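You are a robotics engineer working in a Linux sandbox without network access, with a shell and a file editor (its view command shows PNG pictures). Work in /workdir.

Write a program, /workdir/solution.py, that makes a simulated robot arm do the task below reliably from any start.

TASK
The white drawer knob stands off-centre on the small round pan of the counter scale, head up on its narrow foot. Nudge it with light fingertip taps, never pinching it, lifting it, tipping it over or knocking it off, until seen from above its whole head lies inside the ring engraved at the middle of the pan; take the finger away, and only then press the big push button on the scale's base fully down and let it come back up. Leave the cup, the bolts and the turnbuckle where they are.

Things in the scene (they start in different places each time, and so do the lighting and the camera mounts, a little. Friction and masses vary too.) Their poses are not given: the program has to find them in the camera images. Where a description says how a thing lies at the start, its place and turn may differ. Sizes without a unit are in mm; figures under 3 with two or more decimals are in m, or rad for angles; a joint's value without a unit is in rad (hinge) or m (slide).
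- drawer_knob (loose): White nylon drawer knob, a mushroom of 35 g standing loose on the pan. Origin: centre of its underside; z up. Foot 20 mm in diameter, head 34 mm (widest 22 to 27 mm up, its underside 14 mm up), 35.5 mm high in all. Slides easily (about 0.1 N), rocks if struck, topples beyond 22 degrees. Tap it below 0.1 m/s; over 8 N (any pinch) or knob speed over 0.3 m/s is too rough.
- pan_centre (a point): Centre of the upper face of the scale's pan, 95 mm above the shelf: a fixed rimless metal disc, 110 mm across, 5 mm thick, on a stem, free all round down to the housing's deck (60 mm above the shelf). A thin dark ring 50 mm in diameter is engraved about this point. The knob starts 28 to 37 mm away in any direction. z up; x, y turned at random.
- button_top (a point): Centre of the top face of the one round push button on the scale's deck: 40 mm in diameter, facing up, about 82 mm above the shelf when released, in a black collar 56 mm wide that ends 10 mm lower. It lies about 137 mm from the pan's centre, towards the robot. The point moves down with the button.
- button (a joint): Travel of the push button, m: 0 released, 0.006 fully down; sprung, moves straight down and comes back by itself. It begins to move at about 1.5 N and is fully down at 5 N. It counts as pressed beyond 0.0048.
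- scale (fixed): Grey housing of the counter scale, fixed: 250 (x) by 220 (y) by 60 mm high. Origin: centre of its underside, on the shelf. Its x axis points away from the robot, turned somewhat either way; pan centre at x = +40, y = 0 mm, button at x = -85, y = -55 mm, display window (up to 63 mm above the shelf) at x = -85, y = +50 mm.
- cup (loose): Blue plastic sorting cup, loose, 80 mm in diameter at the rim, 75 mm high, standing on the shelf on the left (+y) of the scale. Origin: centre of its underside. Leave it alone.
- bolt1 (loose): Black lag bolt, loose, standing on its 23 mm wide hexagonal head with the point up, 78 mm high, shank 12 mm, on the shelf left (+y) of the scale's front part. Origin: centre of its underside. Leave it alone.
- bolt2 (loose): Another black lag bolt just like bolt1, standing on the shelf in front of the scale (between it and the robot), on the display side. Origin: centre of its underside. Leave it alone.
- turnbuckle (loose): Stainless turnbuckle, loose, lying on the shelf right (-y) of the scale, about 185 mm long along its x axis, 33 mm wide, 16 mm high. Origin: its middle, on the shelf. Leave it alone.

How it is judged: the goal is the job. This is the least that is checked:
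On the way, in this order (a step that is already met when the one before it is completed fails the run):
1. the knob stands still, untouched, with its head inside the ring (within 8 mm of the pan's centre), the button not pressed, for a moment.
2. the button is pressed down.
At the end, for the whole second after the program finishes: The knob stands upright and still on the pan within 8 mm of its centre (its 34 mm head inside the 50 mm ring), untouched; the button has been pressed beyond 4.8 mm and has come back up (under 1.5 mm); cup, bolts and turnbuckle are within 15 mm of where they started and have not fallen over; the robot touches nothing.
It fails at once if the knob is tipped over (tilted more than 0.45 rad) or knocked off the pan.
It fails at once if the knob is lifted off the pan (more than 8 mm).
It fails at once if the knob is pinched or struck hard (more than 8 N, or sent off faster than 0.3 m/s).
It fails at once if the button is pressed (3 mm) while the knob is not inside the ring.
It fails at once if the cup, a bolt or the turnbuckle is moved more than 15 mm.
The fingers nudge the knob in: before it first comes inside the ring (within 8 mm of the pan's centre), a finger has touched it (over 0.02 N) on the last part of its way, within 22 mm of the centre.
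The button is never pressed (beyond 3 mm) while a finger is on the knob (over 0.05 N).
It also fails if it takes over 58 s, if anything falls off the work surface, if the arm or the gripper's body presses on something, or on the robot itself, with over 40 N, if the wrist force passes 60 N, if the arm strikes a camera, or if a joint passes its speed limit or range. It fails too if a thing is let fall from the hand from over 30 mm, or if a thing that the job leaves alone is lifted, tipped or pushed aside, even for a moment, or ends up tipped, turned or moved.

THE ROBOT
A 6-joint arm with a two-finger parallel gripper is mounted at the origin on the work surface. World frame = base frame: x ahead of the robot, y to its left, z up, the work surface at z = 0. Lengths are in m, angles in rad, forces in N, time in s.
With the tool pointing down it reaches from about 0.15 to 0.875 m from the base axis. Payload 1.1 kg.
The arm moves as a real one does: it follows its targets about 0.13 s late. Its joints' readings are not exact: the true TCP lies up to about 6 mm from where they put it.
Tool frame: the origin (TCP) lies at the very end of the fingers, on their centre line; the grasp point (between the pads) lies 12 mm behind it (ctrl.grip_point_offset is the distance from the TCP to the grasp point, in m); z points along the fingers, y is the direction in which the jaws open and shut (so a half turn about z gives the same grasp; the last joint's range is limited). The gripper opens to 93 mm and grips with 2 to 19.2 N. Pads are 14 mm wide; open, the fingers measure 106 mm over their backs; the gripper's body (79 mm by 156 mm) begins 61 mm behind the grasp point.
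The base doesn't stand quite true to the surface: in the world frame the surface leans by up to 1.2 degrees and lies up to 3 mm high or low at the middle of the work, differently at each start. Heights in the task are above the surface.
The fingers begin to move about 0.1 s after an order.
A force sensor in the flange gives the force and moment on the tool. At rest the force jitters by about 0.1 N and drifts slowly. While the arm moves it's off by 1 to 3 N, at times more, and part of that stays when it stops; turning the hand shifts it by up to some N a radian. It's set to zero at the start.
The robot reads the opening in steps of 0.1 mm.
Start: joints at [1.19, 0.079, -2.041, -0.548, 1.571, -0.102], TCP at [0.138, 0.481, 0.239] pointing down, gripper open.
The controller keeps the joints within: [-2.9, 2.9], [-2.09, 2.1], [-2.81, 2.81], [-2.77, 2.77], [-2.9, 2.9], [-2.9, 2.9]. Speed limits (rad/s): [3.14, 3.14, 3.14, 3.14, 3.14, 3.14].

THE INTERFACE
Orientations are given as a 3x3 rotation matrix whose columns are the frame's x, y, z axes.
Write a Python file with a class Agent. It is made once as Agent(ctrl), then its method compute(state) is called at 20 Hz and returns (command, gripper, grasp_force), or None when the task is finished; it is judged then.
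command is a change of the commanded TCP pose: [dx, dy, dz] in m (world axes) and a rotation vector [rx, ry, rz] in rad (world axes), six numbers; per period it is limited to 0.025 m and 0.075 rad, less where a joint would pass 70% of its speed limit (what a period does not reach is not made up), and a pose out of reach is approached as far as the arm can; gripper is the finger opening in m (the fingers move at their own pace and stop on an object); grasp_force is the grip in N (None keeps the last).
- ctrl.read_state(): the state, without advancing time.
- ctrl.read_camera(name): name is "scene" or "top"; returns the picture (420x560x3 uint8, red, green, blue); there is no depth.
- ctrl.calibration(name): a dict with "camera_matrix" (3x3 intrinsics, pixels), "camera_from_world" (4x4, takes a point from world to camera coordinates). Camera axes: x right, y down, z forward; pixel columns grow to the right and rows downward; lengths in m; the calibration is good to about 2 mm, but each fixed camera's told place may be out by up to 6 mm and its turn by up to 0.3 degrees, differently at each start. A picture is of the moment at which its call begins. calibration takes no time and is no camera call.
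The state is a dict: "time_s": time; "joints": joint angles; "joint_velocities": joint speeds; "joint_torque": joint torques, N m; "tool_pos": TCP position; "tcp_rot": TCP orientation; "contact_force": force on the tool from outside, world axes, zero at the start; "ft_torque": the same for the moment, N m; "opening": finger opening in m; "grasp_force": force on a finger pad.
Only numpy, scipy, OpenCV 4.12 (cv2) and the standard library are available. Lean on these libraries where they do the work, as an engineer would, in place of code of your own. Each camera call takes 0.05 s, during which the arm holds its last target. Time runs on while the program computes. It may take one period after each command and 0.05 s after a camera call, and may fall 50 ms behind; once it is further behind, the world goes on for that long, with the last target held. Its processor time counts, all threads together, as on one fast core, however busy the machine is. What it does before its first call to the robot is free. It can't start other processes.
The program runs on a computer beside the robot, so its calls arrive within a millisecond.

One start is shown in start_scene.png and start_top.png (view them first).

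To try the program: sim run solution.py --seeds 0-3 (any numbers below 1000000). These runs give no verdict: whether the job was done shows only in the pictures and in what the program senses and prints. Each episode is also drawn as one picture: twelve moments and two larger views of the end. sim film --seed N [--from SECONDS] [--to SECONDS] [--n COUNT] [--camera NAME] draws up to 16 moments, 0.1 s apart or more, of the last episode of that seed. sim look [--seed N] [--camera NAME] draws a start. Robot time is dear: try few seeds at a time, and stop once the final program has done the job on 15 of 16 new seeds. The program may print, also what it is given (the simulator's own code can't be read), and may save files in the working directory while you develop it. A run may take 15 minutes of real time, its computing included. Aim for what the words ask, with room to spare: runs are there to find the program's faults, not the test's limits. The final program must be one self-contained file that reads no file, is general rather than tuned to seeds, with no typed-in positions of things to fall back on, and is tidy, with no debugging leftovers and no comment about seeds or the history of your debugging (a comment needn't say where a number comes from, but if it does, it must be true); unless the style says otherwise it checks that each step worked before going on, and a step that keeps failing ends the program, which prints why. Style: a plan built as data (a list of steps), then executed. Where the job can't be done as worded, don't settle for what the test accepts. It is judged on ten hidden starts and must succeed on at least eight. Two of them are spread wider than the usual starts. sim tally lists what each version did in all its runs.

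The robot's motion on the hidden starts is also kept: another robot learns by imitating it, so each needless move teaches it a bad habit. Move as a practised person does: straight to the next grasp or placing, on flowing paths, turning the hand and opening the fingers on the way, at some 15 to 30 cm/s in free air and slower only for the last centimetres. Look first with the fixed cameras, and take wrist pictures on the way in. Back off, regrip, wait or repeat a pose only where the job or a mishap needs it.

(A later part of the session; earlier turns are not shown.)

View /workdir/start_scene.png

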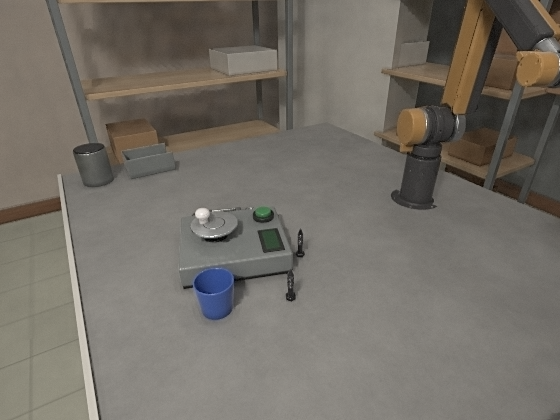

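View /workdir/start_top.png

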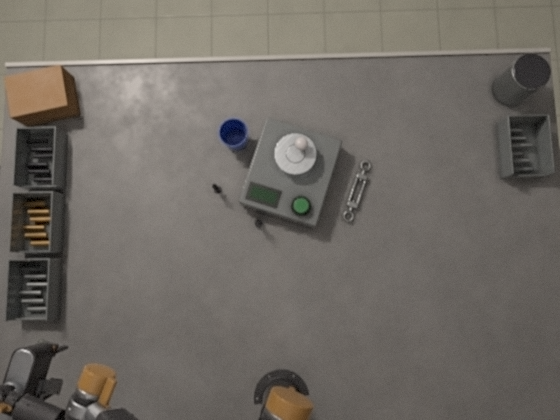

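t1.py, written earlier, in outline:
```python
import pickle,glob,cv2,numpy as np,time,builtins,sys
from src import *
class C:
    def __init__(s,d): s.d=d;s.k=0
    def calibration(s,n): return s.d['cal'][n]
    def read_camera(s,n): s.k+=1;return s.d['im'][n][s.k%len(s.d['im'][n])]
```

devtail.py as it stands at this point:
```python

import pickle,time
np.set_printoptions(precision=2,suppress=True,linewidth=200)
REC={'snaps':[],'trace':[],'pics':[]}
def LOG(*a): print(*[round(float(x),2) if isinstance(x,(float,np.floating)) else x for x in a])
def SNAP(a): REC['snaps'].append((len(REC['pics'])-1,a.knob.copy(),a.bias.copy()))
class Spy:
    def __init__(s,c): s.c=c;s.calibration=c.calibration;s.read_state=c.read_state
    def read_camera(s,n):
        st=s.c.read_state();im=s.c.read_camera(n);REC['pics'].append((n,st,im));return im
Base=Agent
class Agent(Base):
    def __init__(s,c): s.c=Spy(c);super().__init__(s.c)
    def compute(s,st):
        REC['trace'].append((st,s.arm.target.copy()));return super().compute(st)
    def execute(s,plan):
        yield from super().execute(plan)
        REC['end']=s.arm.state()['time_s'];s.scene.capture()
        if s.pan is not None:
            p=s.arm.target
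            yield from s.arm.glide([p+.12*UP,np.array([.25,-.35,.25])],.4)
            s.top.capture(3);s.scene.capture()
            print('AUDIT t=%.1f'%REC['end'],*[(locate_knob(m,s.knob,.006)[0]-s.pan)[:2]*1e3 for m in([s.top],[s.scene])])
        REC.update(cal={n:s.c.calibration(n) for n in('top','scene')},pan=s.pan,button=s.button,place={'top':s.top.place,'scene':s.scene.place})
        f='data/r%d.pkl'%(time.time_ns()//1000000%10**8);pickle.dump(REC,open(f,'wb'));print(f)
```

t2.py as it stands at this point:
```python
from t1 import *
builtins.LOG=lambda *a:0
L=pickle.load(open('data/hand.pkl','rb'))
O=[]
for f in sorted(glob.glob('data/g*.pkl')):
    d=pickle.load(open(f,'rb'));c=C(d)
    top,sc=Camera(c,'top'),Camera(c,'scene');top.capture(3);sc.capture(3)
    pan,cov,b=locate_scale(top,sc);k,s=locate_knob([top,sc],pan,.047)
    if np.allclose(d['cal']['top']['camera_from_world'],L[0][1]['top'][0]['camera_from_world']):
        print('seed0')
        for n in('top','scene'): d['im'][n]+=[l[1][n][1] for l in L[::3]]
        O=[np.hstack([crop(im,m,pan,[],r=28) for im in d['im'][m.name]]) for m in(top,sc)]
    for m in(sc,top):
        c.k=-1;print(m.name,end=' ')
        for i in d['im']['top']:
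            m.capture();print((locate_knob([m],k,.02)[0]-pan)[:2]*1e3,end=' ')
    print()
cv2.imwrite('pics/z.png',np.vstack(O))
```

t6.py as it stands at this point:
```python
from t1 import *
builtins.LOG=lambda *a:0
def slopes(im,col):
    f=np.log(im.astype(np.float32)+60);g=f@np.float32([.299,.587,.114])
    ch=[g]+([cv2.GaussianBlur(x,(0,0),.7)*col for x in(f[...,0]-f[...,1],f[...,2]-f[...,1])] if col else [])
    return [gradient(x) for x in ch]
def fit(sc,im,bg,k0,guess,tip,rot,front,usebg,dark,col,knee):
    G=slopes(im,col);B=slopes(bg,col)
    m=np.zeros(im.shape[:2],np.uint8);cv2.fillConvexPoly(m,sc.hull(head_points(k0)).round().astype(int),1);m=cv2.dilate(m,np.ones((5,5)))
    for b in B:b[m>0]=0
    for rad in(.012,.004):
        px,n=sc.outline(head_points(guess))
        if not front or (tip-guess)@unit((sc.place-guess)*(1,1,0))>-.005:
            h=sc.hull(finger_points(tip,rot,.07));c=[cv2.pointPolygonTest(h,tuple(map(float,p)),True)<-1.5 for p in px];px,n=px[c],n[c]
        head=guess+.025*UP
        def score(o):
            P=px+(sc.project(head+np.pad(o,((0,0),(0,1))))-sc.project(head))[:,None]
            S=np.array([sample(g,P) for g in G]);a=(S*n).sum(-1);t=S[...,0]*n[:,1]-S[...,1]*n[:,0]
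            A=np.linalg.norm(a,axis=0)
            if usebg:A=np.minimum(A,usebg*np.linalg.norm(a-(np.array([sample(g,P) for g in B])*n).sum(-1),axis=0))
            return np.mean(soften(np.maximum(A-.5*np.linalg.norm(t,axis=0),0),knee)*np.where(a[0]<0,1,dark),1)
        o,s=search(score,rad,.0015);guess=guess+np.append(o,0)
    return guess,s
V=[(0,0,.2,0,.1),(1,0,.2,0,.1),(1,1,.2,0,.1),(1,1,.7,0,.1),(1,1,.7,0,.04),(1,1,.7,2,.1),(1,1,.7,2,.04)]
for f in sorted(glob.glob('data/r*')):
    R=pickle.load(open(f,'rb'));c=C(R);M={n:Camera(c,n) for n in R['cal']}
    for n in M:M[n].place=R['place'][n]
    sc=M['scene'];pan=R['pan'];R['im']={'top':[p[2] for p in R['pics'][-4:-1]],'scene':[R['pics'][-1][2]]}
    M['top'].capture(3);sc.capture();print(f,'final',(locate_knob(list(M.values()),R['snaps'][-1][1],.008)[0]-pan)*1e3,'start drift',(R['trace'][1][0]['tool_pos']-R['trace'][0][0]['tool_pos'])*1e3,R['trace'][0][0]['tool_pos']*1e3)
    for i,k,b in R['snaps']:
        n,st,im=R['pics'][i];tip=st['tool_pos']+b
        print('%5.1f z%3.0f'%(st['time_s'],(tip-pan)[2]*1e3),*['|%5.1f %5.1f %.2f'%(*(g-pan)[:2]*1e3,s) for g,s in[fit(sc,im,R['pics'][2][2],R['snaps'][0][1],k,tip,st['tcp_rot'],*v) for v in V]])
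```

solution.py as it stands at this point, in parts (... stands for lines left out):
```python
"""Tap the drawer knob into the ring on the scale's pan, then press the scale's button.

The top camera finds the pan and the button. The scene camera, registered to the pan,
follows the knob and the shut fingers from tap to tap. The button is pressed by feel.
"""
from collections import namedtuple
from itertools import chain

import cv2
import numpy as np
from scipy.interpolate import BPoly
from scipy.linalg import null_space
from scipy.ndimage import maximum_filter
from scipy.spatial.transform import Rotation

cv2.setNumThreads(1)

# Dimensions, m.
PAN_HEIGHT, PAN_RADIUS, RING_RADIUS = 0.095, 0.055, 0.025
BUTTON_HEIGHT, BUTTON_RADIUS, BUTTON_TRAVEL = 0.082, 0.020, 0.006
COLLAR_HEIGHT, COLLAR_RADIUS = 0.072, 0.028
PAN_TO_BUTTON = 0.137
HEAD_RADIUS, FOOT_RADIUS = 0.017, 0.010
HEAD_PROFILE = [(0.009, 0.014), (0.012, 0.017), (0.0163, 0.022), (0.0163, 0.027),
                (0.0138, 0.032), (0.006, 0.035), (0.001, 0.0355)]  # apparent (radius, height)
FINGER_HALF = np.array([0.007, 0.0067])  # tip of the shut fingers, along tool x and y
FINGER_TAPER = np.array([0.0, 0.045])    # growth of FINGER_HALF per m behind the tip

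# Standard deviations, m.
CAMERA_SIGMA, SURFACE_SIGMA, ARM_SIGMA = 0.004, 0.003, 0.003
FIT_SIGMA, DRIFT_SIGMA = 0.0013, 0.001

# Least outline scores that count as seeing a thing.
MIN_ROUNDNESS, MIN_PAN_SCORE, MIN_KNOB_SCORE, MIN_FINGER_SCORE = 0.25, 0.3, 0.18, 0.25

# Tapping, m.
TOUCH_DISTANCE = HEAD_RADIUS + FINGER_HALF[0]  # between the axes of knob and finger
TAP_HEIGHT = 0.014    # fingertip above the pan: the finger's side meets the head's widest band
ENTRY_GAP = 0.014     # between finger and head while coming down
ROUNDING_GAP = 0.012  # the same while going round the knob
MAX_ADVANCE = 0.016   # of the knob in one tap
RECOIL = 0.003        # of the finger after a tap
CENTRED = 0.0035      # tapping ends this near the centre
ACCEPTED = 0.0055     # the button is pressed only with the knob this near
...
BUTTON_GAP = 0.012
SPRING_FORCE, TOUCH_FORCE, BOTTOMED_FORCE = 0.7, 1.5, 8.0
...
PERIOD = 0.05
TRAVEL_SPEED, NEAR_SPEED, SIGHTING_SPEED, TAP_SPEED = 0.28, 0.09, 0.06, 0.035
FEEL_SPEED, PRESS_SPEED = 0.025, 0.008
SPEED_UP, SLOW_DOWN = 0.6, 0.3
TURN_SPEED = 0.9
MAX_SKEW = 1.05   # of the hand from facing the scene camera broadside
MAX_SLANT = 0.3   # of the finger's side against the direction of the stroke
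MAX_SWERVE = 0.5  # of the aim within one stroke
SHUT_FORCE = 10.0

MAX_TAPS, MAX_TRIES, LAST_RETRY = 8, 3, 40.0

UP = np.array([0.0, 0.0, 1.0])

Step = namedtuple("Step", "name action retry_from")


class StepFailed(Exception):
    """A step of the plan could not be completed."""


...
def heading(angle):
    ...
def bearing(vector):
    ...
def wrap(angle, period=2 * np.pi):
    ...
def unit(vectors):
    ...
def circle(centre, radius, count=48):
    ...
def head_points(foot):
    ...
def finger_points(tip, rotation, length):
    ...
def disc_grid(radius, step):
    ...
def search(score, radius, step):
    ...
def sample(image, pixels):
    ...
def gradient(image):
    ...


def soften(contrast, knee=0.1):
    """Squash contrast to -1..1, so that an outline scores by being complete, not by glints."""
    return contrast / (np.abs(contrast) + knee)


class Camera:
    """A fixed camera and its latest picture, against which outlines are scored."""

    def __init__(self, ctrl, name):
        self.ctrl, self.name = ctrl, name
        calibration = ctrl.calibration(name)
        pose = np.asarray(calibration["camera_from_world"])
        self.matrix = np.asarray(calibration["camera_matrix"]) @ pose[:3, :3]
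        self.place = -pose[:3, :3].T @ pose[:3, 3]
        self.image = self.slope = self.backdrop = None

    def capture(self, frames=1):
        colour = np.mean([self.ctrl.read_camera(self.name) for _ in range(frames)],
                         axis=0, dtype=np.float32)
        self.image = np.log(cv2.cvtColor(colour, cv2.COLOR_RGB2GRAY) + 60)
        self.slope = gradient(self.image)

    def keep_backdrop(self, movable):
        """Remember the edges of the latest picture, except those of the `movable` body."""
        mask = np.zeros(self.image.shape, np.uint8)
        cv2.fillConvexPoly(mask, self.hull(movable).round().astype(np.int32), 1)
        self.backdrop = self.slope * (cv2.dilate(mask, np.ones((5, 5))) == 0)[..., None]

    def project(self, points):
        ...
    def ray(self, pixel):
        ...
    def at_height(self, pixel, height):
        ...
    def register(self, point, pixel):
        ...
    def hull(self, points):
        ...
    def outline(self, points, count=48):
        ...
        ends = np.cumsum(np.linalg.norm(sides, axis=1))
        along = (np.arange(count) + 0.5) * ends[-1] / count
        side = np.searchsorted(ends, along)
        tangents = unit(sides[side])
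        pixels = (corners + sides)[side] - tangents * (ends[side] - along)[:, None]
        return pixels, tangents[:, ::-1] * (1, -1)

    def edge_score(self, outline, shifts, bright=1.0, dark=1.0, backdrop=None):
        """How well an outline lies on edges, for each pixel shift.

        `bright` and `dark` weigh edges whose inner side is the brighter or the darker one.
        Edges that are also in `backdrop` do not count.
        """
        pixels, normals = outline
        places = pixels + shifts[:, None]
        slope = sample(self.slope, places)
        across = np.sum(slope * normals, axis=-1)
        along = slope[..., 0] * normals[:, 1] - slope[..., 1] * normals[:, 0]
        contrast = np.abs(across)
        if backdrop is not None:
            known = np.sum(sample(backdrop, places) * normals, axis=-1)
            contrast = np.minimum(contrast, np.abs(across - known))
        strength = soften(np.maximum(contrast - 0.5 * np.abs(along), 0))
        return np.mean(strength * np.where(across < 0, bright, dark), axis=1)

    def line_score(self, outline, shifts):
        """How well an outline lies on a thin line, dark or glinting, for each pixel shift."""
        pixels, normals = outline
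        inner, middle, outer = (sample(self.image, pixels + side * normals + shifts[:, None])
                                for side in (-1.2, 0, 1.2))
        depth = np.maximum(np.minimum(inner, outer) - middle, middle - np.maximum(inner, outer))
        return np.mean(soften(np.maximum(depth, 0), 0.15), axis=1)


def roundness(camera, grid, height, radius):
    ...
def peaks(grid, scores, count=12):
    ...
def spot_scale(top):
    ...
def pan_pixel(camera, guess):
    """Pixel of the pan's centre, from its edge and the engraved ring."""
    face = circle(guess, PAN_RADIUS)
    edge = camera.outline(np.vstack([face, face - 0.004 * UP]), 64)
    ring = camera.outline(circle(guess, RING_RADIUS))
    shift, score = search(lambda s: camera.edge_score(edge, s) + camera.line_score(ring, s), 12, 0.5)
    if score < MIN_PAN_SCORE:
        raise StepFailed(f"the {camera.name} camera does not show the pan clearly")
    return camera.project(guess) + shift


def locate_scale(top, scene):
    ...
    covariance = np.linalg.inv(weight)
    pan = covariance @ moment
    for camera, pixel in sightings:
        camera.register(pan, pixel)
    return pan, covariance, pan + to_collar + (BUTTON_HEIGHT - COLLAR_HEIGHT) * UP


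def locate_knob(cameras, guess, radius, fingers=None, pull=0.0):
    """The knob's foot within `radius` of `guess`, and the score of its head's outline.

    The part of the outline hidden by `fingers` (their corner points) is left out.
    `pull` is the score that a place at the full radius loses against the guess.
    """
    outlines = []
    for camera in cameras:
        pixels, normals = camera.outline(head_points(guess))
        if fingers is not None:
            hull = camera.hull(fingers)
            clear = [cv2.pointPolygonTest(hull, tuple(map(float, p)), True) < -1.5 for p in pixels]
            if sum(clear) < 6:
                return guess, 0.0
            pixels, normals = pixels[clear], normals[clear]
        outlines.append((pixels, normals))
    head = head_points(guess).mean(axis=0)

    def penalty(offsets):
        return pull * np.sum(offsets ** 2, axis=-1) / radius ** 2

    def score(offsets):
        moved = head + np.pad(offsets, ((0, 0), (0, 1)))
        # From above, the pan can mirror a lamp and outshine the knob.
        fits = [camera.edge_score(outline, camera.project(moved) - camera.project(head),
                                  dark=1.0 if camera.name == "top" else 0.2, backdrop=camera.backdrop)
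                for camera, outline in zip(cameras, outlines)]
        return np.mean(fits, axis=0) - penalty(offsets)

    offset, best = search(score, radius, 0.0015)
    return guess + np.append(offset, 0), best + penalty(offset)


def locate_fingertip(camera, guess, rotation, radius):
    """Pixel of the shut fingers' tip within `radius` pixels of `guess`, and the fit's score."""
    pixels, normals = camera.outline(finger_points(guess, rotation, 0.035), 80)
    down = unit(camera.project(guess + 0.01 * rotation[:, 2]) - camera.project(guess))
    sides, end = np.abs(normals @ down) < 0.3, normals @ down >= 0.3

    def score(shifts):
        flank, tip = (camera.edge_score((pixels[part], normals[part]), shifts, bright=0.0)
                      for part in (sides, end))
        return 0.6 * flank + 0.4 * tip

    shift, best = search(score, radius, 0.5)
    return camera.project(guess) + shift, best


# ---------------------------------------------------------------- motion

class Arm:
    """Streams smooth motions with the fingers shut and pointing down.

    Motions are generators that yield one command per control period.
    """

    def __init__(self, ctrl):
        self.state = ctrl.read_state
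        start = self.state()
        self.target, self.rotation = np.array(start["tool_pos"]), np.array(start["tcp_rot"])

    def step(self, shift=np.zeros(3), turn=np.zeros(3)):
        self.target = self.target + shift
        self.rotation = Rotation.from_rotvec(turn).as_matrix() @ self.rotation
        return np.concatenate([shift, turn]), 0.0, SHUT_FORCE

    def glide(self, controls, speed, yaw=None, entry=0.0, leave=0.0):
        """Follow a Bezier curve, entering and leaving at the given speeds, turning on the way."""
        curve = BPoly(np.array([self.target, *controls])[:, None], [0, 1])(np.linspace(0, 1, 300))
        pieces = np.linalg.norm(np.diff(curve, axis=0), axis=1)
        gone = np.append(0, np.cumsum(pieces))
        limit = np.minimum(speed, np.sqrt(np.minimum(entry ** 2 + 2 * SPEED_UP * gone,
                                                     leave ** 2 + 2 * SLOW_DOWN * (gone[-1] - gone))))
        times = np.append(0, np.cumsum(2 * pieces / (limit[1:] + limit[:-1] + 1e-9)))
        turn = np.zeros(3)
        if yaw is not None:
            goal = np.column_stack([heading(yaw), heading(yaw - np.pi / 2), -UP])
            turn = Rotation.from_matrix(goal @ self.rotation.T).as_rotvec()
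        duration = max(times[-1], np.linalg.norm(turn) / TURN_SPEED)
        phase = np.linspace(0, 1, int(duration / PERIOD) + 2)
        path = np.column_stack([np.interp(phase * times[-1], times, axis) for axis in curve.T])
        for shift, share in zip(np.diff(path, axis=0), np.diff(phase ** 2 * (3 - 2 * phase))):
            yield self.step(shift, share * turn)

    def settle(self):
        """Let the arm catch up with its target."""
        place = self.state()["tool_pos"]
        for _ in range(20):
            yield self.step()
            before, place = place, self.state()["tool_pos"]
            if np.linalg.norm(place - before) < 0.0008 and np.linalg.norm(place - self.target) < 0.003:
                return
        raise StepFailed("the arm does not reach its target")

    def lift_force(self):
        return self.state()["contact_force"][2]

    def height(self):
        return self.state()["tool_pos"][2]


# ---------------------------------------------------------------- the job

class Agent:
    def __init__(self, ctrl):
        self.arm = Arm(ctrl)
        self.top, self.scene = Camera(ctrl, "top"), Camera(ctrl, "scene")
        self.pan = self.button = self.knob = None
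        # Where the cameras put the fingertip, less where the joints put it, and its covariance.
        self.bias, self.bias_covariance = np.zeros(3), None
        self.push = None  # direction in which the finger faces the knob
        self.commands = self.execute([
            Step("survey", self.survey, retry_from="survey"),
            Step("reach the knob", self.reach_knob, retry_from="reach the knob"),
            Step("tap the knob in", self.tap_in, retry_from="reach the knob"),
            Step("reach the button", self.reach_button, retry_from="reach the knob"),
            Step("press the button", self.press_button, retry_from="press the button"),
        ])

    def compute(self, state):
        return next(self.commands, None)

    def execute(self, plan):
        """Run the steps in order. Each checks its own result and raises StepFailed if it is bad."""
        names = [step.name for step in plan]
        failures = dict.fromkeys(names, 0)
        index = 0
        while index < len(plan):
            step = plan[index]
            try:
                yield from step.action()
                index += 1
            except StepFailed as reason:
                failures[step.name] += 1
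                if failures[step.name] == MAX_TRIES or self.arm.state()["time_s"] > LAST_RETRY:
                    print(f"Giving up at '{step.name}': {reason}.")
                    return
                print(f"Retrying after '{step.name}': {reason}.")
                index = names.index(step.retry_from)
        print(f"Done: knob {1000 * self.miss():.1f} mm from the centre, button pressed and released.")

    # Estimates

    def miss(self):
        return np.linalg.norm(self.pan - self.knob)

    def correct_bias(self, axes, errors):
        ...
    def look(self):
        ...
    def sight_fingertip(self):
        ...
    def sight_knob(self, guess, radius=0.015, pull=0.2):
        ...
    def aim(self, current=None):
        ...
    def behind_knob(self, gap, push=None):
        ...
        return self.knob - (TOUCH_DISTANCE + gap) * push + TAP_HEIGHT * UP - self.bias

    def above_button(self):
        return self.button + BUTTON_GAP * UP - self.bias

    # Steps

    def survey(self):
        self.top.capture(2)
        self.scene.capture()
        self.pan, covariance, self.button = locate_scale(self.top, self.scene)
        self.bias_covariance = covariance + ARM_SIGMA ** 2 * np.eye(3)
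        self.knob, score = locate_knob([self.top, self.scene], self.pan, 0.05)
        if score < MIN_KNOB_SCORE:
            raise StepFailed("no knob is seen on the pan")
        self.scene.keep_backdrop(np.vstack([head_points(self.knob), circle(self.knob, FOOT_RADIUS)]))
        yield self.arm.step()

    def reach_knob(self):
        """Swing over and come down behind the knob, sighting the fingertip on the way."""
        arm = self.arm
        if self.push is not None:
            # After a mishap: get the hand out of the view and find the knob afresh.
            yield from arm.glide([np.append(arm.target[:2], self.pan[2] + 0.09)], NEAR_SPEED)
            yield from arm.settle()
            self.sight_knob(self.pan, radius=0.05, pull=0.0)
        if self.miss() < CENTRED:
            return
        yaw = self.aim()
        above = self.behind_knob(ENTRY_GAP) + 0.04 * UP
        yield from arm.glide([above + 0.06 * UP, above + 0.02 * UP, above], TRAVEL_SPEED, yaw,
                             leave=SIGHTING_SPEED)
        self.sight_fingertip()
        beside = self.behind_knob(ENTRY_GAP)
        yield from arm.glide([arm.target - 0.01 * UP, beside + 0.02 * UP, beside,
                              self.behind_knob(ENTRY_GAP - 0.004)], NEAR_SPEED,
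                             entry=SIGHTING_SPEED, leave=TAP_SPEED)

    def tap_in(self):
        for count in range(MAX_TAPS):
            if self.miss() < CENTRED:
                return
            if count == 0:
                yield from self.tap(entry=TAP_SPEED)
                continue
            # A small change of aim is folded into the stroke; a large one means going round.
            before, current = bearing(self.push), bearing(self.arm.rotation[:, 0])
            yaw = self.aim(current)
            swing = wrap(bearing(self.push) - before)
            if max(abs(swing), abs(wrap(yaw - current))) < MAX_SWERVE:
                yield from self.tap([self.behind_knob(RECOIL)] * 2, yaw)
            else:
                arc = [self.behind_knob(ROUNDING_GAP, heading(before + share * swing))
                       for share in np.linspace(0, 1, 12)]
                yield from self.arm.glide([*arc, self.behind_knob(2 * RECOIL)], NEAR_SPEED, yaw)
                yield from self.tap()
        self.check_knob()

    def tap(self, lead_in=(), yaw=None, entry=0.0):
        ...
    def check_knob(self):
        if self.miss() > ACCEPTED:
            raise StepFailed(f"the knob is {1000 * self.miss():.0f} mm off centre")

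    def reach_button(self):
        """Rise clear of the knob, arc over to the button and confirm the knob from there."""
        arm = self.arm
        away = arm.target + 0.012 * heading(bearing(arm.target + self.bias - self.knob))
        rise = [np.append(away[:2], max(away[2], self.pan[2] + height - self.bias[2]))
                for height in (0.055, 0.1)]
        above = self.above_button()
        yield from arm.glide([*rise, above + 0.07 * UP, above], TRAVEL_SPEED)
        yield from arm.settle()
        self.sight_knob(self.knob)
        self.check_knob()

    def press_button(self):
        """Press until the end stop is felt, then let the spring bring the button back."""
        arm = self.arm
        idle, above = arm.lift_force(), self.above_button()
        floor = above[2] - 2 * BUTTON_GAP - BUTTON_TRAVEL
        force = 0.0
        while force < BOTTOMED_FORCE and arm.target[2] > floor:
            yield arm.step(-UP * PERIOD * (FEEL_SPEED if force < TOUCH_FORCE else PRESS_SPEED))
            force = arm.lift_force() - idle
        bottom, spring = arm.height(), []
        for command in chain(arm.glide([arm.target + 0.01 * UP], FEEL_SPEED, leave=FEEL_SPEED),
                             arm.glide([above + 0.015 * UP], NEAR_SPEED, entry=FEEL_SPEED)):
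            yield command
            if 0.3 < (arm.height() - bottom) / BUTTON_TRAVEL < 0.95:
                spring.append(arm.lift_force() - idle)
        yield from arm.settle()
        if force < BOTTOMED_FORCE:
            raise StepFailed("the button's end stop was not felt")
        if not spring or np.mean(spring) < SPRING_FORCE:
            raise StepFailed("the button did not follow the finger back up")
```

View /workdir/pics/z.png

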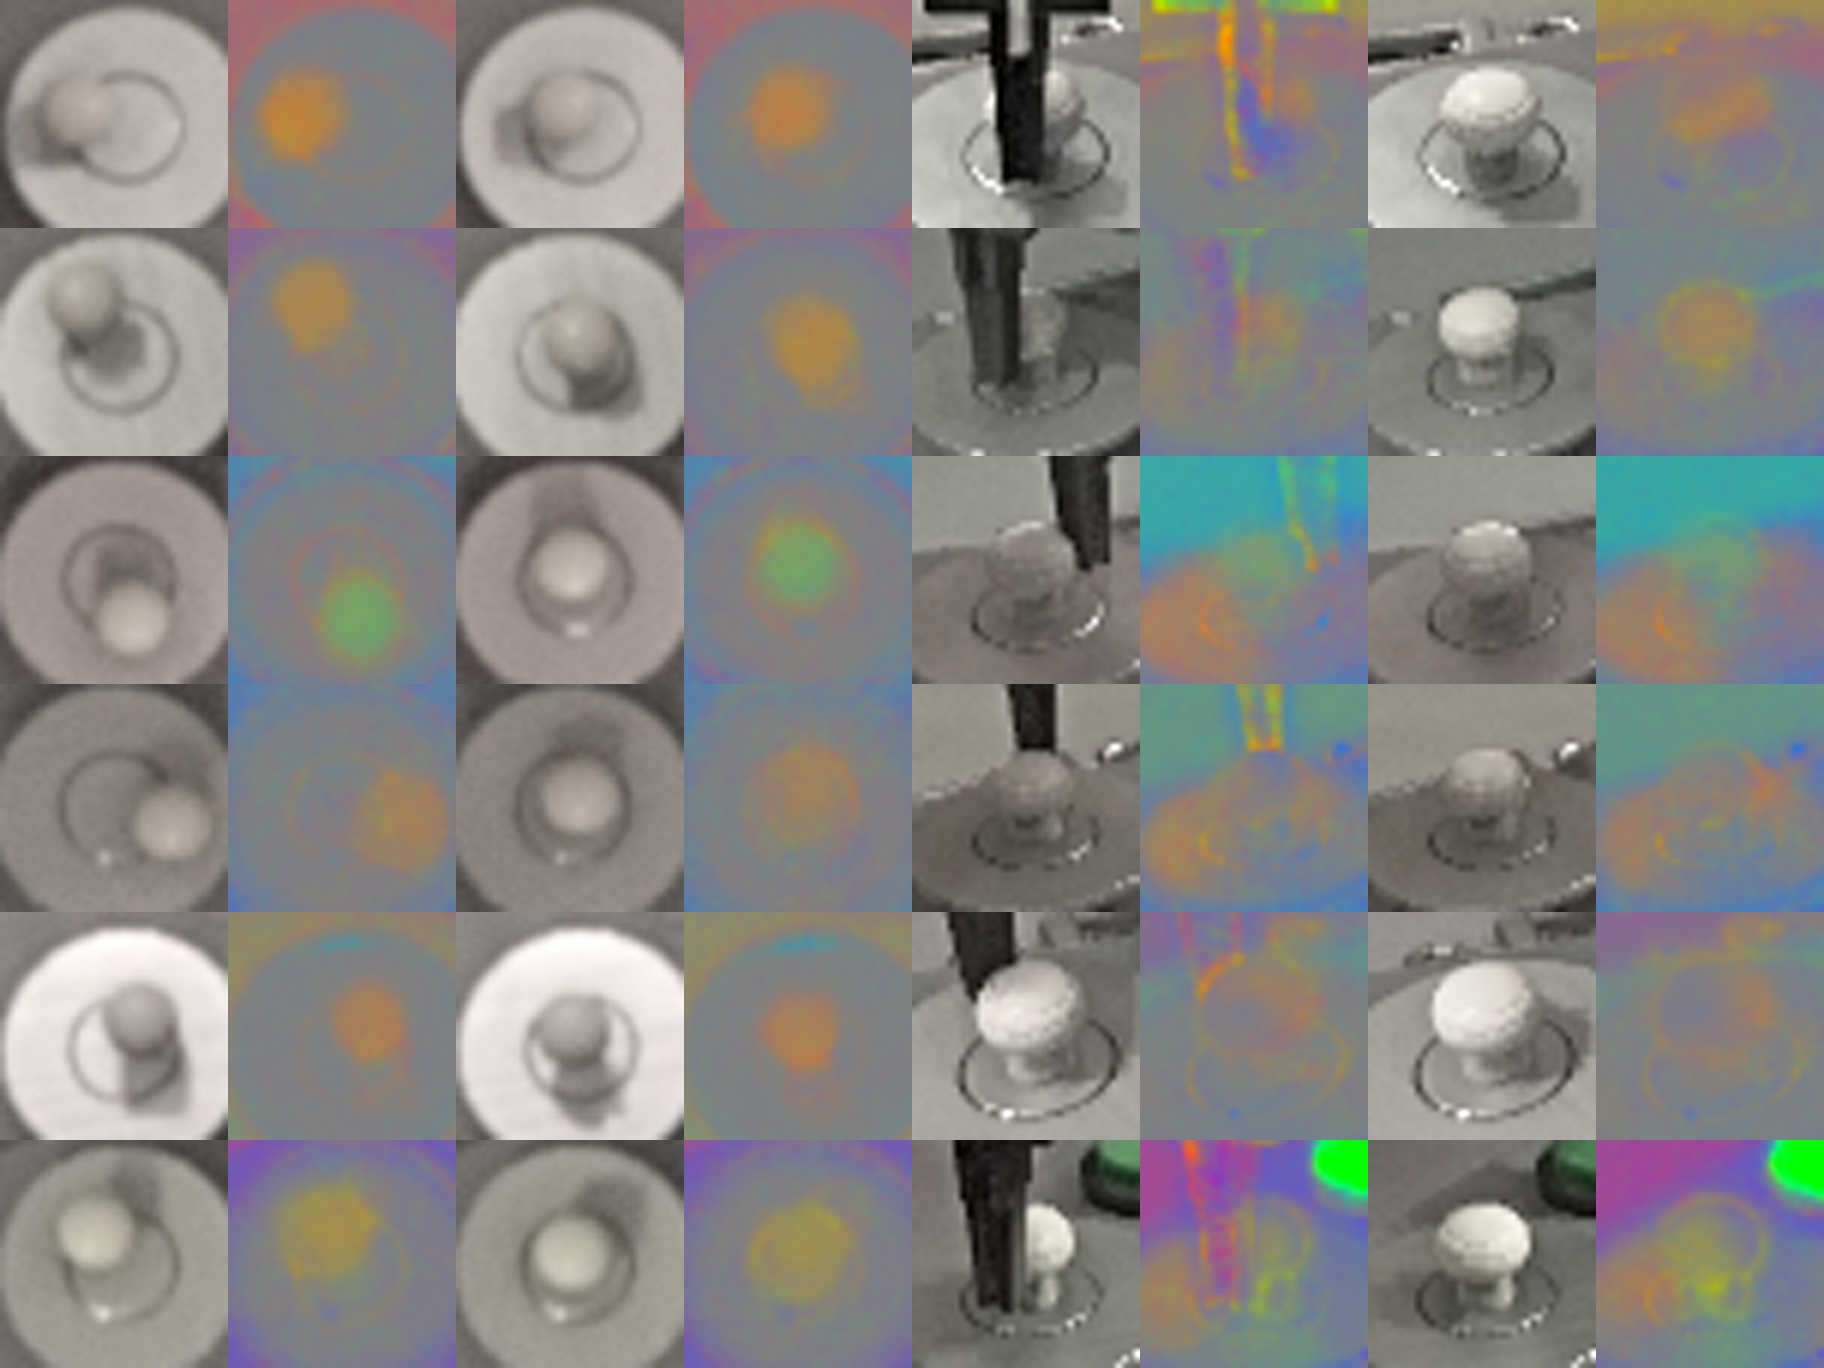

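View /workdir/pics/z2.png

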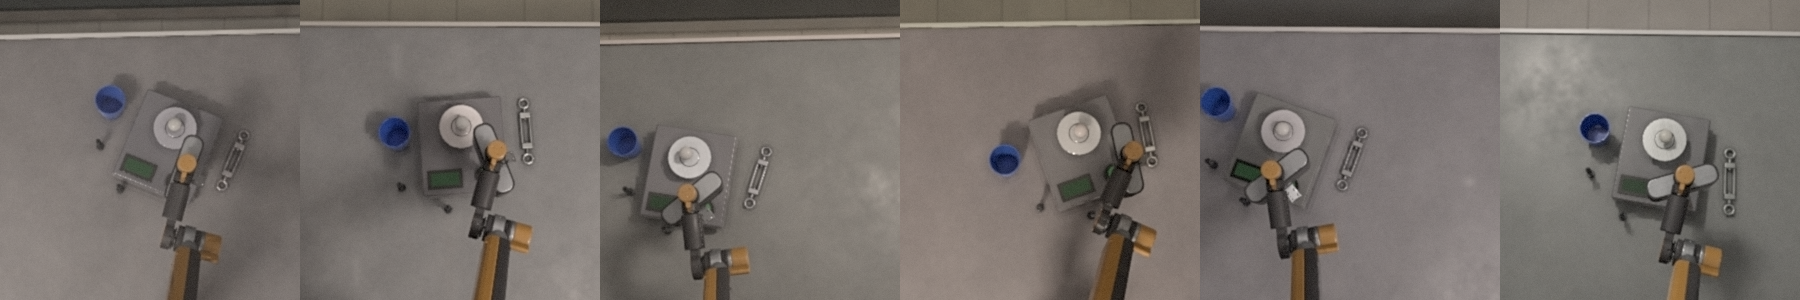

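```bash
cd /workdir; cp src.py src_v1.py; python3 - <<'E'
s=open('src.py').read()
def rep(a,b):
    global s
    assert s.count(a)==1,(s.count(a),a); s=s.replace(a,b)
def span(a,b,new):
    global s
    i=s.index(a);j=s.index(b,i);s=s[:i]+new+s[j:]
span('The top camera finds','"""\nfrom','''Both cameras find the pan, the knob and the button. The shut fingers serve as one fingertip.
A filter follows knob and fingertip from tap to tap in the scene camera; both cameras confirm
the knob once the hand is over the button, which is then pressed by feel.
''')
rep("import null_space","import block_diag, null_space");rep("import maximum_filter","import gaussian_filter, maximum_filter")
rep("self.image = self.slope = self.backdrop = None","self.colour = self.image = self.slope = self.backdrop = None")
span("        colour = np.mean(","        self.slope = gradient",'''        self.colour = np.mean([self.ctrl.read_camera(self.name) for _ in range(frames)],
                              axis=0, dtype=np.float32)
        self.image = np.log(cv2.cvtColor(self.colour, cv2.COLOR_RGB2GRAY) + 60)
''')
rep("    def keep_backdrop",'''    def tint_slope(self, points):
        """Gradient of how far the hue differs from that at `points`; shadows barely show in it."""
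        levels = np.log(cv2.GaussianBlur(self.colour, (0, 0), 0.6) + 20)
        hue = levels - levels.mean(axis=2, keepdims=True)
        usual = np.median(sample(hue, self.project(points)[None])[0], axis=0)
        return gradient(TINT_GAIN * np.linalg.norm(hue - usual, axis=2))

    def keep_backdrop''')
# edge_score becomes a function of a gradient picture
i=s.index("    def edge_score");j=s.index("    def line_score")
f=''.join(l[4:] if l.strip() else l for l in s[i:j].splitlines(True)).replace("(self, outline","(slopes, outline").replace("self.slope","slopes").replace("lies on edges,","lies on the edges in `slopes`,")
s=s[:i]+s[j:];rep("class Camera:",f+"\nclass Camera:")
rep("""    shift, score = search(lambda s: camera.edge_score(edge, s) + camera.line_score(ring, s), 12, 0.5)""","""    shift, score = search(lambda shifts: edge_score(camera.slope, edge, shifts)
                          + camera.line_score(ring, shifts), 12, 0.5)""")
rep("camera.edge_score((pixels[part]","edge_score(camera.slope, (pixels[part]")
rep("    pixels, normals = camera.outline(finger_points(guess, rotation, 0.035), 80)","    corners = finger_points(guess - TIP_INSET * rotation[:, 2], rotation, 0.035)\n    pixels, normals = camera.outline(corners, 80)")
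rep("\n# Standard deviations","""TIP_INSET = 0.003                        # the fingers' outline seems to end this far behind the TCP
WRIST_RADIUS, WRIST_HEIGHT = 0.04, 0.37  # the column above the fingertip that can hide things

# Standard deviations""")
rep("0.004, 0.003, 0.003\n","0.0045, 0.003, 0.0035\n");rep("0.0013, 0.001\n","0.0013, 0.0007\n")
rep("0.25, 0.3, 0.18, 0.25\n","0.25, 0.3, 0.15, 0.25\nEVIDENCE_GAIN = 35.0  # log-likelihood per unit score of a whole outline\nTINT_GAIN = 8.0       # weight of hue against brightness\n")
rep("TAP_HEIGHT = 0.014","TAP_HEIGHT = 0.013")
span("def locate_knob","def locate_fingertip",'''def knob_scores(camera, pan, guess, offsets, obstacle=None):
    """Score of the head's outline at each offset from `guess`, and the share of it in view.

    The part of the outline hidden by `obstacle` (points of a convex body) is left out.
    """
    points = head_points(guess)
    pixels, normals = camera.outline(points)
    clear = np.ones(len(pixels), bool)
    if obstacle is not None:
        hull = camera.hull(obstacle)
        clear = np.array([cv2.pointPolygonTest(hull, p, True) < -1.5 for p in pixels.tolist()])
    if not clear.any():
        return np.zeros(len(offsets)), 0.0
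    outline, head = (pixels[clear], normals[clear]), points.mean(axis=0)
    shifts = camera.project(head + np.pad(offsets, ((0, 0), (0, 1)))) - camera.project(head)
    if camera.name == "top":
        # From above the pan mirrors the ceiling: it can outshine the knob, but differs in hue.
        tint = camera.tint_slope(circle(pan, 0.75 * PAN_RADIUS))
        scores = (edge_score(camera.slope, outline, shifts, backdrop=camera.backdrop)
                  + edge_score(tint, outline, shifts, dark=0.0)) / 2
    else:
        scores = edge_score(camera.slope, outline, shifts, dark=DARK, backdrop=camera.backdrop)
    return scores, clear.mean()


''')
rep("UP = np.array([0.0, 0.0, 1.0])\n","UP = np.array([0.0, 0.0, 1.0])\nDARK = 0.5\n")
rep("# ---------------------------------------------------------------- motion",'''# ---------------------------------------------------------------- tracking

class Tracker:
    """Joint Gaussian estimate of the arm's bias (3) and the knob's place on the pan (2).

    The bias is where the cameras put the fingertip, less where the joints put it.
    """

    def __init__(self, pan, pan_covariance):
        self.pan = pan
        self.mean = np.zeros(5)
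        self.covariance = block_diag(pan_covariance + ARM_SIGMA ** 2 * np.eye(3),
                                     PAN_RADIUS ** 2 * np.eye(2))

    @property
    def bias(self):
        return self.mean[:3]

    @property
    def knob(self):
        return self.pan + np.append(self.mean[3:], 0)

    @property
    def miss(self):
        return np.linalg.norm(self.mean[3:])

    def finger_doubt(self, direction):
        return np.sqrt(direction @ self.covariance[:3, :3] @ direction)

    def loosen_knob(self, sigma):
        self.covariance[3:, 3:] += sigma ** 2 * np.eye(2)

    def stroke(self, reached, push):
        """The finger moved along `push` until its joints read `reached`, the knob ahead of it."""
        advance = (reached + self.bias - self.knob) @ push + TOUCH_DISTANCE
        side = np.cross(UP, push)
        slip = DRIFT_SIGMA + abs(advance) * self.finger_doubt(side) / TOUCH_DISTANCE
        change = np.eye(5)
        change[3:] += np.outer(push[:2], [*push, *-push[:2]])
        self.mean = self.mean + np.append(np.zeros(3), advance * push[:2])
        self.covariance = change @ self.covariance @ change.T + DRIFT_SIGMA ** 2 * np.eye(5)
        self.covariance[3:, 3:] += slip ** 2 * np.outer(side[:2], side[:2])

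    def see_fingertip(self, camera, state):
        """Kalman update from the ray on which the camera shows the fingertip."""
        tip = state["tool_pos"] + self.bias
        pixel, score = locate_fingertip(camera, tip, state["tcp_rot"], 10)
        LOG('finger', pixel - camera.project(tip), score)
        if score < MIN_FINGER_SCORE:
            raise StepFailed("the fingertip is not seen")
        axes = null_space(camera.ray(pixel)[None]).T
        rows = np.pad(axes, ((0, 0), (0, 2)))
        cross = self.covariance @ rows.T
        gain = cross @ np.linalg.inv(rows @ cross + FIT_SIGMA ** 2 * np.eye(2))
        self.mean = self.mean + gain @ axes @ (camera.place - tip)
        self.covariance = self.covariance - gain @ cross.T

    def see_knob(self, views, radius):
        """Bayes update over a grid of places round the knob; `views` are (camera, obstacle)."""
        step = 0.00125
        axis = step * np.arange(-int(radius / step), int(radius / step) + 1)
        offsets = np.dstack(np.meshgrid(axis, axis)).reshape(-1, 2)
        fits = [knob_scores(camera, self.pan, self.knob, offsets, obstacle)
                for camera, obstacle in views]
        evidence = sum(scores * share for scores, share in fits)
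        if evidence.max() <= MIN_KNOB_SCORE * sum(share for _, share in fits):
            raise StepFailed("the knob is not seen")
        likelihood = np.exp(EVIDENCE_GAIN * (evidence - evidence.max())).reshape(len(axis), -1)
        likelihood = gaussian_filter(likelihood, FIT_SIGMA / step).ravel()
        before = self.covariance[3:, 3:]
        precision = np.linalg.inv(before)
        weights = likelihood * np.exp(-0.5 * np.sum(offsets @ precision * offsets, axis=1))
        after = np.cov(offsets.T, aweights=weights, bias=True)
        gain = self.covariance[:, 3:] @ precision
        LOG('raw', *[(((self.mean[3:] + offsets[f.argmax()]) * 1e3).round(1).tolist(), round(float(f.max()), 2), round(float(v), 2)) for f, v in fits])
        self.mean = self.mean + gain @ np.average(offsets, axis=0, weights=weights)
        self.covariance = self.covariance + gain @ (after - before) @ gain.T
        LOG('   -> knob', self.mean[3:] * 1e3, 'sd', np.sqrt(np.diag(after)) * 1e3, 'bias', self.bias * 1e3)


# ---------------------------------------------------------------- motion''')
span("        self.pan = self.button = self.knob = None","        self.push = None","        self.pan = self.button = self.tracker = None\n")
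rep('self.tap_in, retry_from="reach the knob"','self.tap_in, retry_from="reach the button"')
rep('''            Step("reach the button", self.reach_button, retry_from="reach the knob"),
''','''            Step("reach the button", self.reach_button, retry_from="reach the button"),
            Step("look at the knob", self.look_at_knob, retry_from="look at the knob"),
            Step("check the knob", self.check_knob, retry_from="reach the knob"),
''')
rep("yield from step.action()","yield from step.action() or ()  # steps without motion yield nothing")
rep('''        print(f"Done: knob {1000 * self.miss():.1f} mm from the centre, button pressed and released.")''','''        print(f"Done: knob {1000 * self.miss():.1f} mm from the centre, "
              "button pressed and released.")''')
span("    # Estimates","    # Aiming","")
span("    def survey","    def tap_in",'''    def survey(self):
        cameras = self.top, self.scene
        for camera in cameras:
            camera.capture(2)
        self.pan, covariance, self.button = locate_scale(*cameras)
        self.tracker = Tracker(self.pan, covariance)
        self.tracker.see_knob([(camera, None) for camera in cameras], PAN_RADIUS - FOOT_RADIUS)
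        knob = self.knob
        LOG('survey', self.pan)
        for camera in cameras:
            camera.keep_backdrop(np.vstack([head_points(knob), circle(knob, FOOT_RADIUS)]))

    def reach_knob(self):
        """Swing over and come down behind the knob, sighting the fingertip on the way."""
        arm = self.arm
        if self.miss() < CENTRED:
            return
        yaw = self.aim()
        above = self.behind_knob(ENTRY_GAP) + 0.04 * UP
        yield from arm.glide([*self.way_up(), above + 0.06 * UP, above + 0.02 * UP, above],
                             TRAVEL_SPEED, yaw, leave=SIGHTING_SPEED)
        self.tracker.see_fingertip(self.scene, self.look())
        SNAP(self)
        beside = self.behind_knob(ENTRY_GAP)
        yield from arm.glide([arm.target - 0.01 * UP, beside + 0.02 * UP, beside,
                              self.behind_knob(ENTRY_GAP - 0.004)], NEAR_SPEED,
                             entry=SIGHTING_SPEED, leave=TAP_SPEED)

''')
span("        self.check_knob()\n\n    def tap(","    def press_button",'''        if self.miss() > ACCEPTED:
            raise StepFailed(f"{MAX_TAPS} taps have not centred the knob")

    def tap(self, lead_in=(), yaw=None, entry=0.0):
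        """One slow stroke towards the centre, off the knob again, and a look at the result."""
        arm, tracker = self.arm, self.tracker
        # Stop short of the centre for as long as the finger's own place is in doubt.
        reserve = max(tracker.finger_doubt(self.push) - 2 * FIT_SIGMA, 0)
        advance = min(tracker.miss / np.ceil(tracker.miss / MAX_ADVANCE), tracker.miss - reserve)
        yield from arm.glide([*lead_in, self.behind_knob(-advance)], TAP_SPEED, yaw, entry)
        yield from arm.settle()
        tracker.stroke(arm.state()["tool_pos"], self.push)
        yield from arm.glide([arm.target - RECOIL * self.push], TAP_SPEED)
        state = self.look()
        fingers = finger_points(state["tool_pos"] + tracker.bias, state["tcp_rot"], 0.07)
        behind = self.push @ heading(bearing(self.scene.place - self.pan)) > 0.2
        tracker.see_knob([(self.scene, None if behind else fingers)], 0.016)
        LOG('tap', round(state['time_s'], 2), 'dir', np.degrees(bearing(self.push)).round(), 'adv', advance * 1e3)
        SNAP(self)

    def reach_button(self):
        """Arc over to the button, turning the hand just enough to bare the pan from above."""
        arm = self.arm
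        facing = bearing(self.pan - self.button)
        yaw = facing + np.clip(wrap(bearing(arm.rotation[:, 0]) - facing), -BUTTON_SKEW, BUTTON_SKEW)
        above = self.above_button()
        yield from arm.glide([*self.way_up(), above + 0.07 * UP, above], TRAVEL_SPEED, yaw)
        yield from arm.settle()

    def look_at_knob(self):
        """Find the knob again with both cameras, with little trust in the tracking so far."""
        tip = self.look()["tool_pos"] + self.bias
        self.top.capture()
        wrist = np.vstack([circle(tip + z * UP, WRIST_RADIUS) for z in (0, WRIST_HEIGHT)])
        self.tracker.loosen_knob(0.003)
        self.tracker.see_knob([(self.top, wrist), (self.scene, None)], 0.03)
        SNAP(self, 2)

    def check_knob(self):
        if self.miss() > ACCEPTED:
            raise StepFailed(f"the knob is {1000 * self.miss():.0f} mm off centre")

''')
rep("    # Steps\n",'''    def way_up(self):
        """Control points that take a low fingertip away from the knob and well above it."""
        tip = self.arm.target + self.bias
        away = tip + 0.012 * heading(bearing(tip - self.knob))
        return [np.append(away[:2], height) - self.bias
                for height in self.pan[2] + np.array([0.055, 0.1]) if height > tip[2]]

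    def look(self):
        """Take a scene picture; return the arm's state at that moment."""
        state = self.arm.state()
        self.scene.capture()
        return state

    # Steps
''')
rep("SHUT_FORCE = 10.0","BUTTON_SKEW = 0.7  # of the hand, over the button, from facing the pan broadside\nSHUT_FORCE = 10.0")
rep("8, 3, 40.0","6, 3, 36.0")
i=s.index("class Agent");s=s[:i]+s[i:].replace("self.miss()","self.tracker.miss").replace("self.bias","self.tracker.bias").replace("self.knob","self.tracker.knob")
open('src.py','w').write(s)
d=open('devtail.py').read()
d=d.replace("def SNAP(a): REC['snaps'].append((len(REC['pics'])-1,a.knob.copy(),a.bias.copy()))","def SNAP(a,k=1): REC['snaps'].append((len(REC['pics'])-k,a.tracker.knob.copy(),a.tracker.bias.copy()))")
i=d.index("            print('AUDIT");j=d.index("\n",i)
d=d[:i]+"            print('AUDIT t=%.1f'%REC['end']);s.tracker.loosen_knob(.02);s.tracker.see_knob([(s.top,None),(s.scene,None)],.02)"+d[j:]
open('devtail.py','w').write(d)
E
cat > t8.py <<'E'
from t1 import *
import src
builtins.LOG=lambda *a:0
L=pickle.load(open('data/hand.pkl','rb'));st,d=L[-1];m=Camera(C({'cal':{'top':d['top'][0]}}),'top')
print('wrist cap seen at',np.array([62,107])*560/600,[(h,m.project(st['tool_pos']+h*UP)) for h in(.2,.25,.3,.35)])
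S=[]
def load(f):
    R=pickle.load(open(f,'rb'));R['im']={'top':[p[2] for p in R['pics'][:2]],'scene':[R['pics'][2][2]]};c=C(R)
    top,sc=Camera(c,'top'),Camera(c,'scene');top.capture(2);sc.capture();pan,cov,b=locate_scale(top,sc);return R,top,sc,pan,cov
def solo(views,pan,cov):
    t=Tracker(pan,cov);t.see_knob([(v,None) for v in views],.045);return t
def line(top,sc,pan,cov):
    o=[]
    for g in(1e-4,8,25): src.TINT_GAIN=g;src.MIN_KNOB_SCORE=0;o.append(solo([top],pan,cov).mean[3:]*1e3)
    for g in(.2,.5,1): src.DARK=g;o.append(solo([sc],pan,cov).mean[3:]*1e3)
    src.TINT_GAIN=8;src.DARK=.5;return ' | '.join('%5.1f %5.1f'%tuple(x) for x in o)
for f in sorted(glob.glob('data/r*')):
    R,top,sc,pan,cov=load(f);print(f,'\n start',line(top,sc,pan,cov));t0=time.process_time();t=solo([top,sc],pan,cov);t0=time.process_time()-t0
    for m in(top,sc):m.keep_backdrop(np.vstack([head_points(t.knob),circle(t.knob,.01)]))
    T=np.array([s['time_s'] for s,_ in R['trace']])
    for n,(i,k,b) in enumerate(R['snaps']):
        _,st,im=R['pics'][i];R['im']['scene']=[im];sc.capture()
        if n==0:t.see_fingertip(sc,st);print('   bias',t.bias*1e3,'cpu %.2f'%t0);continue
        if abs((st['tool_pos']+b-pan)[2]-.014)>.004:break
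        j=np.argmin(abs(T-st['time_s']));push=unit(R['trace'][j-2][1]-R['trace'][j][1]);reached=max((s['tool_pos'] for s,_ in R['trace'][j-6:j]),key=lambda p:p@push)
        t.stroke(reached,push);pr=t.mean[3:]*1e3
        t.see_knob([(sc,None if push@heading(bearing(sc.place-pan))>.2 else finger_points(st['tool_pos']+t.bias,st['tcp_rot'],.07))],.016)
        print('   tap pred',pr,'post',t.mean[3:]*1e3,'sd',np.sqrt(np.diag(t.covariance)[3:])*1e3,'old',(k-pan)[:2]*1e3,'bias',t.bias*1e3)
    R['im']={'top':[R['pics'][-2][2]],'scene':[R['pics'][-1][2]]};top.capture();sc.capture();print(' end  ',line(top,sc,pan,cov))
E
python3 t8.py
```

```text
wrist cap seen at [57.87 99.87] [(0.2, array([ 64.3 , 113.09])), (0.25, array([ 49.5 , 102.08])), (0.3, array([32.56, 89.48])), (0.35, array([12.97, 74.91]))]
data/r13767048.pkl 
 start  -0.2  -9.7 |   5.3  -5.5 |   9.0  -1.7 |  10.9   3.6 |  10.9   3.6 |  10.9   3.6
   bias [ 2.53  2.14 -2.24] cpu 0.07
   tap pred [3.28 1.08] post [5.96 1.98] sd [1.33 1.4 ] old [7.22 2.68] bias [4.11 5.64 0.68]
   tap pred [0.92 0.12] post [1.69 0.39] sd [1.2  1.29] old [2.22 0.7 ] bias [4.54 6.44 1.3 ]
 end    -0.6  -5.6 |   1.5  -2.5 |   2.8  -0.7 |   1.9   1.1 |   1.9   1.1 |   1.9   1.1
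data/r13767846.pkl 
 start   7.5  -0.7 |   8.8   6.6 |   9.8   8.1 |   9.6   8.8 |   9.6   8.8 |   9.3   8.7
   bias [-0.93  1.52 -1.21] cpu 0.05
 end     7.0   6.7 |   8.1   7.6 |   8.8   7.1 |   8.0   7.2 |   8.0   7.3 |   8.0   7.3
data/r13771934.pkl 
 start   0.4  -4.1 |   6.9  -1.4 |   7.3  -1.7 |   8.7  -2.0 |   8.8  -1.9 |   8.9  -1.5
   bias [ 2.88 -2.8   2.63] cpu 0.06
   tap pred [ 0.49 -0.51] post [ 0.89 -1.43] sd [1.28 2.  ] old [ 1.33 -2.11] bias [ 3.41 -2.17  2.97]
 end    -1.0   1.2 |   0.3   2.2 |   0.5   2.5 |  -1.0   2.0 |  -0.9   2.1 |  -0.9   2.2
data/r13772702.pkl 
 start  -3.4  -0.8 | -11.3  -3.0 | -19.6  -5.2 | -24.1  -7.2 | -24.0  -7.0 | -23.1  -5.7
   bias [-1.81 -1.03  2.28] cpu 0.06
   tap pred [-10.93  -3.12] post [-12.18  -2.63] sd [1.5  1.93] old [-12.63  -3.24] bias [-2.49 -2.31  1.55]
   tap pred [-0.21  0.45] post [-0.25  1.63] sd [1.28 1.93] old [-4.76 -1.62] bias [-2.31 -2.02  1.71]
 end     1.6   0.8 |   3.0   1.5 |   4.7   2.1 |   1.7   2.2 |   1.8   2.2 |   2.0   2.3
data/r13781172.pkl 
 start  -1.4  -7.7 |  -7.6 -17.0 | -11.1 -22.0 | -12.0 -22.1 | -11.8 -22.0 | -11.2 -21.2
   bias [ 3.17 -2.26  1.64] cpu 0.06
   tap pred [-5.27 -9.9 ] post [-4.5  -9.04] sd [1.5  2.01] old [-4.12 -8.28] bias [ 3.5  -1.2   2.15]
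   tap pred [-0.59 -1.22] post [-0.4  -1.18] sd [1.36 1.75] old [-0.37 -2.28] bias [ 3.54 -1.09  2.2 ]
 end    -0.9  -2.3 |  -0.4  -2.9 |   0.8  -3.8 |  -1.1  -1.4 |  -1.1  -1.4 |  -1.2  -1.5
data/r13783118.pkl 
 start   9.4 -15.4 |  17.5 -20.0 |  19.0 -20.8 |  18.8 -21.3 |  18.8 -21.2 |  18.8 -21.0
   bias [ 1.96 -2.38  2.67] cpu 0.05
   tap pred [  8.93 -10.04] post [ 8.26 -8.86] sd [1.48 1.67] old [ 8.38 -8.65] bias [ 2.09 -0.57  3.58]
   tap pred [ 0.08 -0.44] post [ 0.63 -0.  ] sd [1.34 1.52] old [ 0.86 -0.14] bias [ 2.1  -0.63  3.56]
 end     4.2  -8.0 |   1.2  -0.7 |   1.0   0.1 |   0.1  -0.1 |   0.1  -0.1 |   0.1  -0.1
data/r15348247.pkl 
 start  -3.4  -0.8 | -11.3  -3.0 | -19.6  -5.2 | -24.1  -7.2 | -24.0  -7.0 | -23.1  -5.7
   bias [-1.76 -0.94  2.13] cpu 0.06
   tap pred [-11.02  -3.15] post [-12.54  -2.91] sd [1.52 1.87] old [-12.88  -2.99] bias [-2.64 -2.6   1.19]
   tap pred [0.18 0.05] post [0.17 0.47] sd [1.3  1.93] old [-0.    0.51] bias [-2.58 -2.51  1.25]
 end     0.2  -0.1 |   1.7   0.4 |   3.5   1.0 |   0.2   1.4 |   0.2   1.4 |   0.3   1.4
data/r15348828.pkl 
 start   7.5  -0.7 |   8.8   6.6 |   9.8   8.1 |   9.6   8.8 |   9.6   8.8 |   9.3   8.7
   bias [-0.75  1.55 -1.31] cpu 0.06
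   tap pred [5.05 4.45] post [8.65 8.35] sd [1.75 2.15] old [ 9.8  10.24] bias [1.34 6.74 1.92]
   tap pred [2.95 2.36] post [3.75 3.15] sd [1.41 1.85] old [4.2  3.82] bias [1.77 7.75 2.52]
   tap pred [-0.43 -0.71] post [-0.01 -0.27] sd [1.24 1.66] old [0.5  0.19] bias [2.04 8.24 2.78]
 end     0.4   1.3 |   0.3   2.1 |   1.0   2.3 |   0.4   0.4 |   0.4   0.4 |   0.4   0.5
data/r15348839.pkl 
 start  -1.4  -7.7 |  -7.6 -17.0 | -11.1 -22.0 | -12.0 -22.1 | -11.8 -22.0 | -11.2 -21.2
   bias [ 3.12 -2.35  1.81] cpu 0.06
   tap pred [-5.27 -9.89] post [-4.47 -8.91] sd [1.5  2.03] old [-4.37 -8.28] bias [ 3.49 -1.17  2.37]
   tap pred [-0.03 -0.53] post [-0.33 -0.54] sd [1.55 1.91] old [-1.25  1.22] bias [ 3.44 -1.3   2.32]
 end    -0.9  -2.9 |  -0.1  -3.5 |   1.2  -4.3 |  -1.0  -1.8 |  -1.1  -1.8 |  -1.3  -1.9
data/r15349230.pkl 
 start  -8.6 -11.3 |   1.8  -9.7 |   2.4  -9.6 |   5.8  -9.6 |   5.8  -9.6 |   5.5  -9.2
   bias [-0.04  0.56 -0.56] cpu 0.05
   tap pred [ 0.22 -1.89] post [ 0.7  -3.19] sd [1.34 1.52] old [ 0.71 -3.43] bias [-0.21 -1.08 -1.59]
   tap pred [-0.07  0.47] post [0.1  0.44] sd [1.19 1.34] old [0.24 0.5 ] bias [-0.22 -1.14 -1.62]
 end   -10.3  -3.3 |  -2.6   0.5 |  -2.2   0.7 |   1.0  -0.0 |   1.0  -0.0 |   1.0  -0.0
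data/r15608394.pkl 
 start -11.9   8.5 |  -2.9  19.0 |  -0.7  21.4 |   2.1  11.5 |   2.7  12.4 |   4.9  12.9
   bias [ 0.63  0.52 -0.68] cpu 0.05
   tap pred [ 1.11 11.  ] post [ 0.5 12.6] sd [2.42 3.24] old [-2.99 10.29] bias [1.33 1.8  0.35]
   tap pred [2.98 4.12] post [3.95 6.17] sd [1.98 2.1 ] old [4.26 7.54] bias [2.11 3.7  1.75]
   tap pred [2.11 2.92] post [1.98 2.9 ] sd [1.7  2.67] old [ 2.74 -0.06] bias [2.05 3.65 1.7 ]
 end    -1.9   9.9 |   1.9   7.3 |   2.4   7.0 |   3.4   4.5 |   3.6   5.4 |   6.2  18.6
data/r15610322.pkl 
 start  -3.2   3.0 |  12.4  12.3 |  17.2  15.1 |  18.2  14.8 |  18.2  14.8 |  18.2  14.8
   bias [ 1.78 -0.88  0.39] cpu 0.06
   tap pred [10.94  9.09] post [13.64 11.63] sd [2.34 2.61] old [15.73 14.72] bias [3.11 3.14 2.76]
   tap pred [6.55 5.1 ] post [8.44 7.05] sd [1.92 2.21] old [10.36  9.22] bias [4.07 5.94 4.36]
   tap pred [-1.14 -1.26] post [-0.04 -1.69] sd [1.59 2.18] old [ 0.48 -2.78] bias [4.28 6.45 4.63]
 end    -7.9  -4.8 |  -3.5  -4.5 |  -0.0  -3.3 |   1.3  -2.4 |   1.3  -2.4 |   1.3  -2.4
data/r88729849.pkl 
 start   7.2   7.6 |   7.6   6.5 |   8.6   6.6 |  13.3  24.5 |  13.3  24.5 |  13.3  24.5
   bias [ 1.64 -1.28  0.96] cpu 0.06
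   tap pred [ 7.96 14.79] post [ 8.56 16.54] sd [1.58 2.48] old [ 8.6  17.13] bias [2.07 0.51 1.97]
   tap pred [4.48 8.5 ] post [4.43 9.46] sd [1.41 2.13] old [ 4.04 10.88] bias [2.27 1.29 2.39]
   tap pred [ 0.78 -0.19] post [ 0.64 -0.1 ] sd [1.38 2.05] old [ 0.27 -0.01] bias [2.27 1.32 2.4 ]
 end     2.4   1.1 |   2.1   1.3 |   1.5   2.0 |  -0.4  -0.6 |  -0.4  -0.5 |  -0.3  -0.4
```

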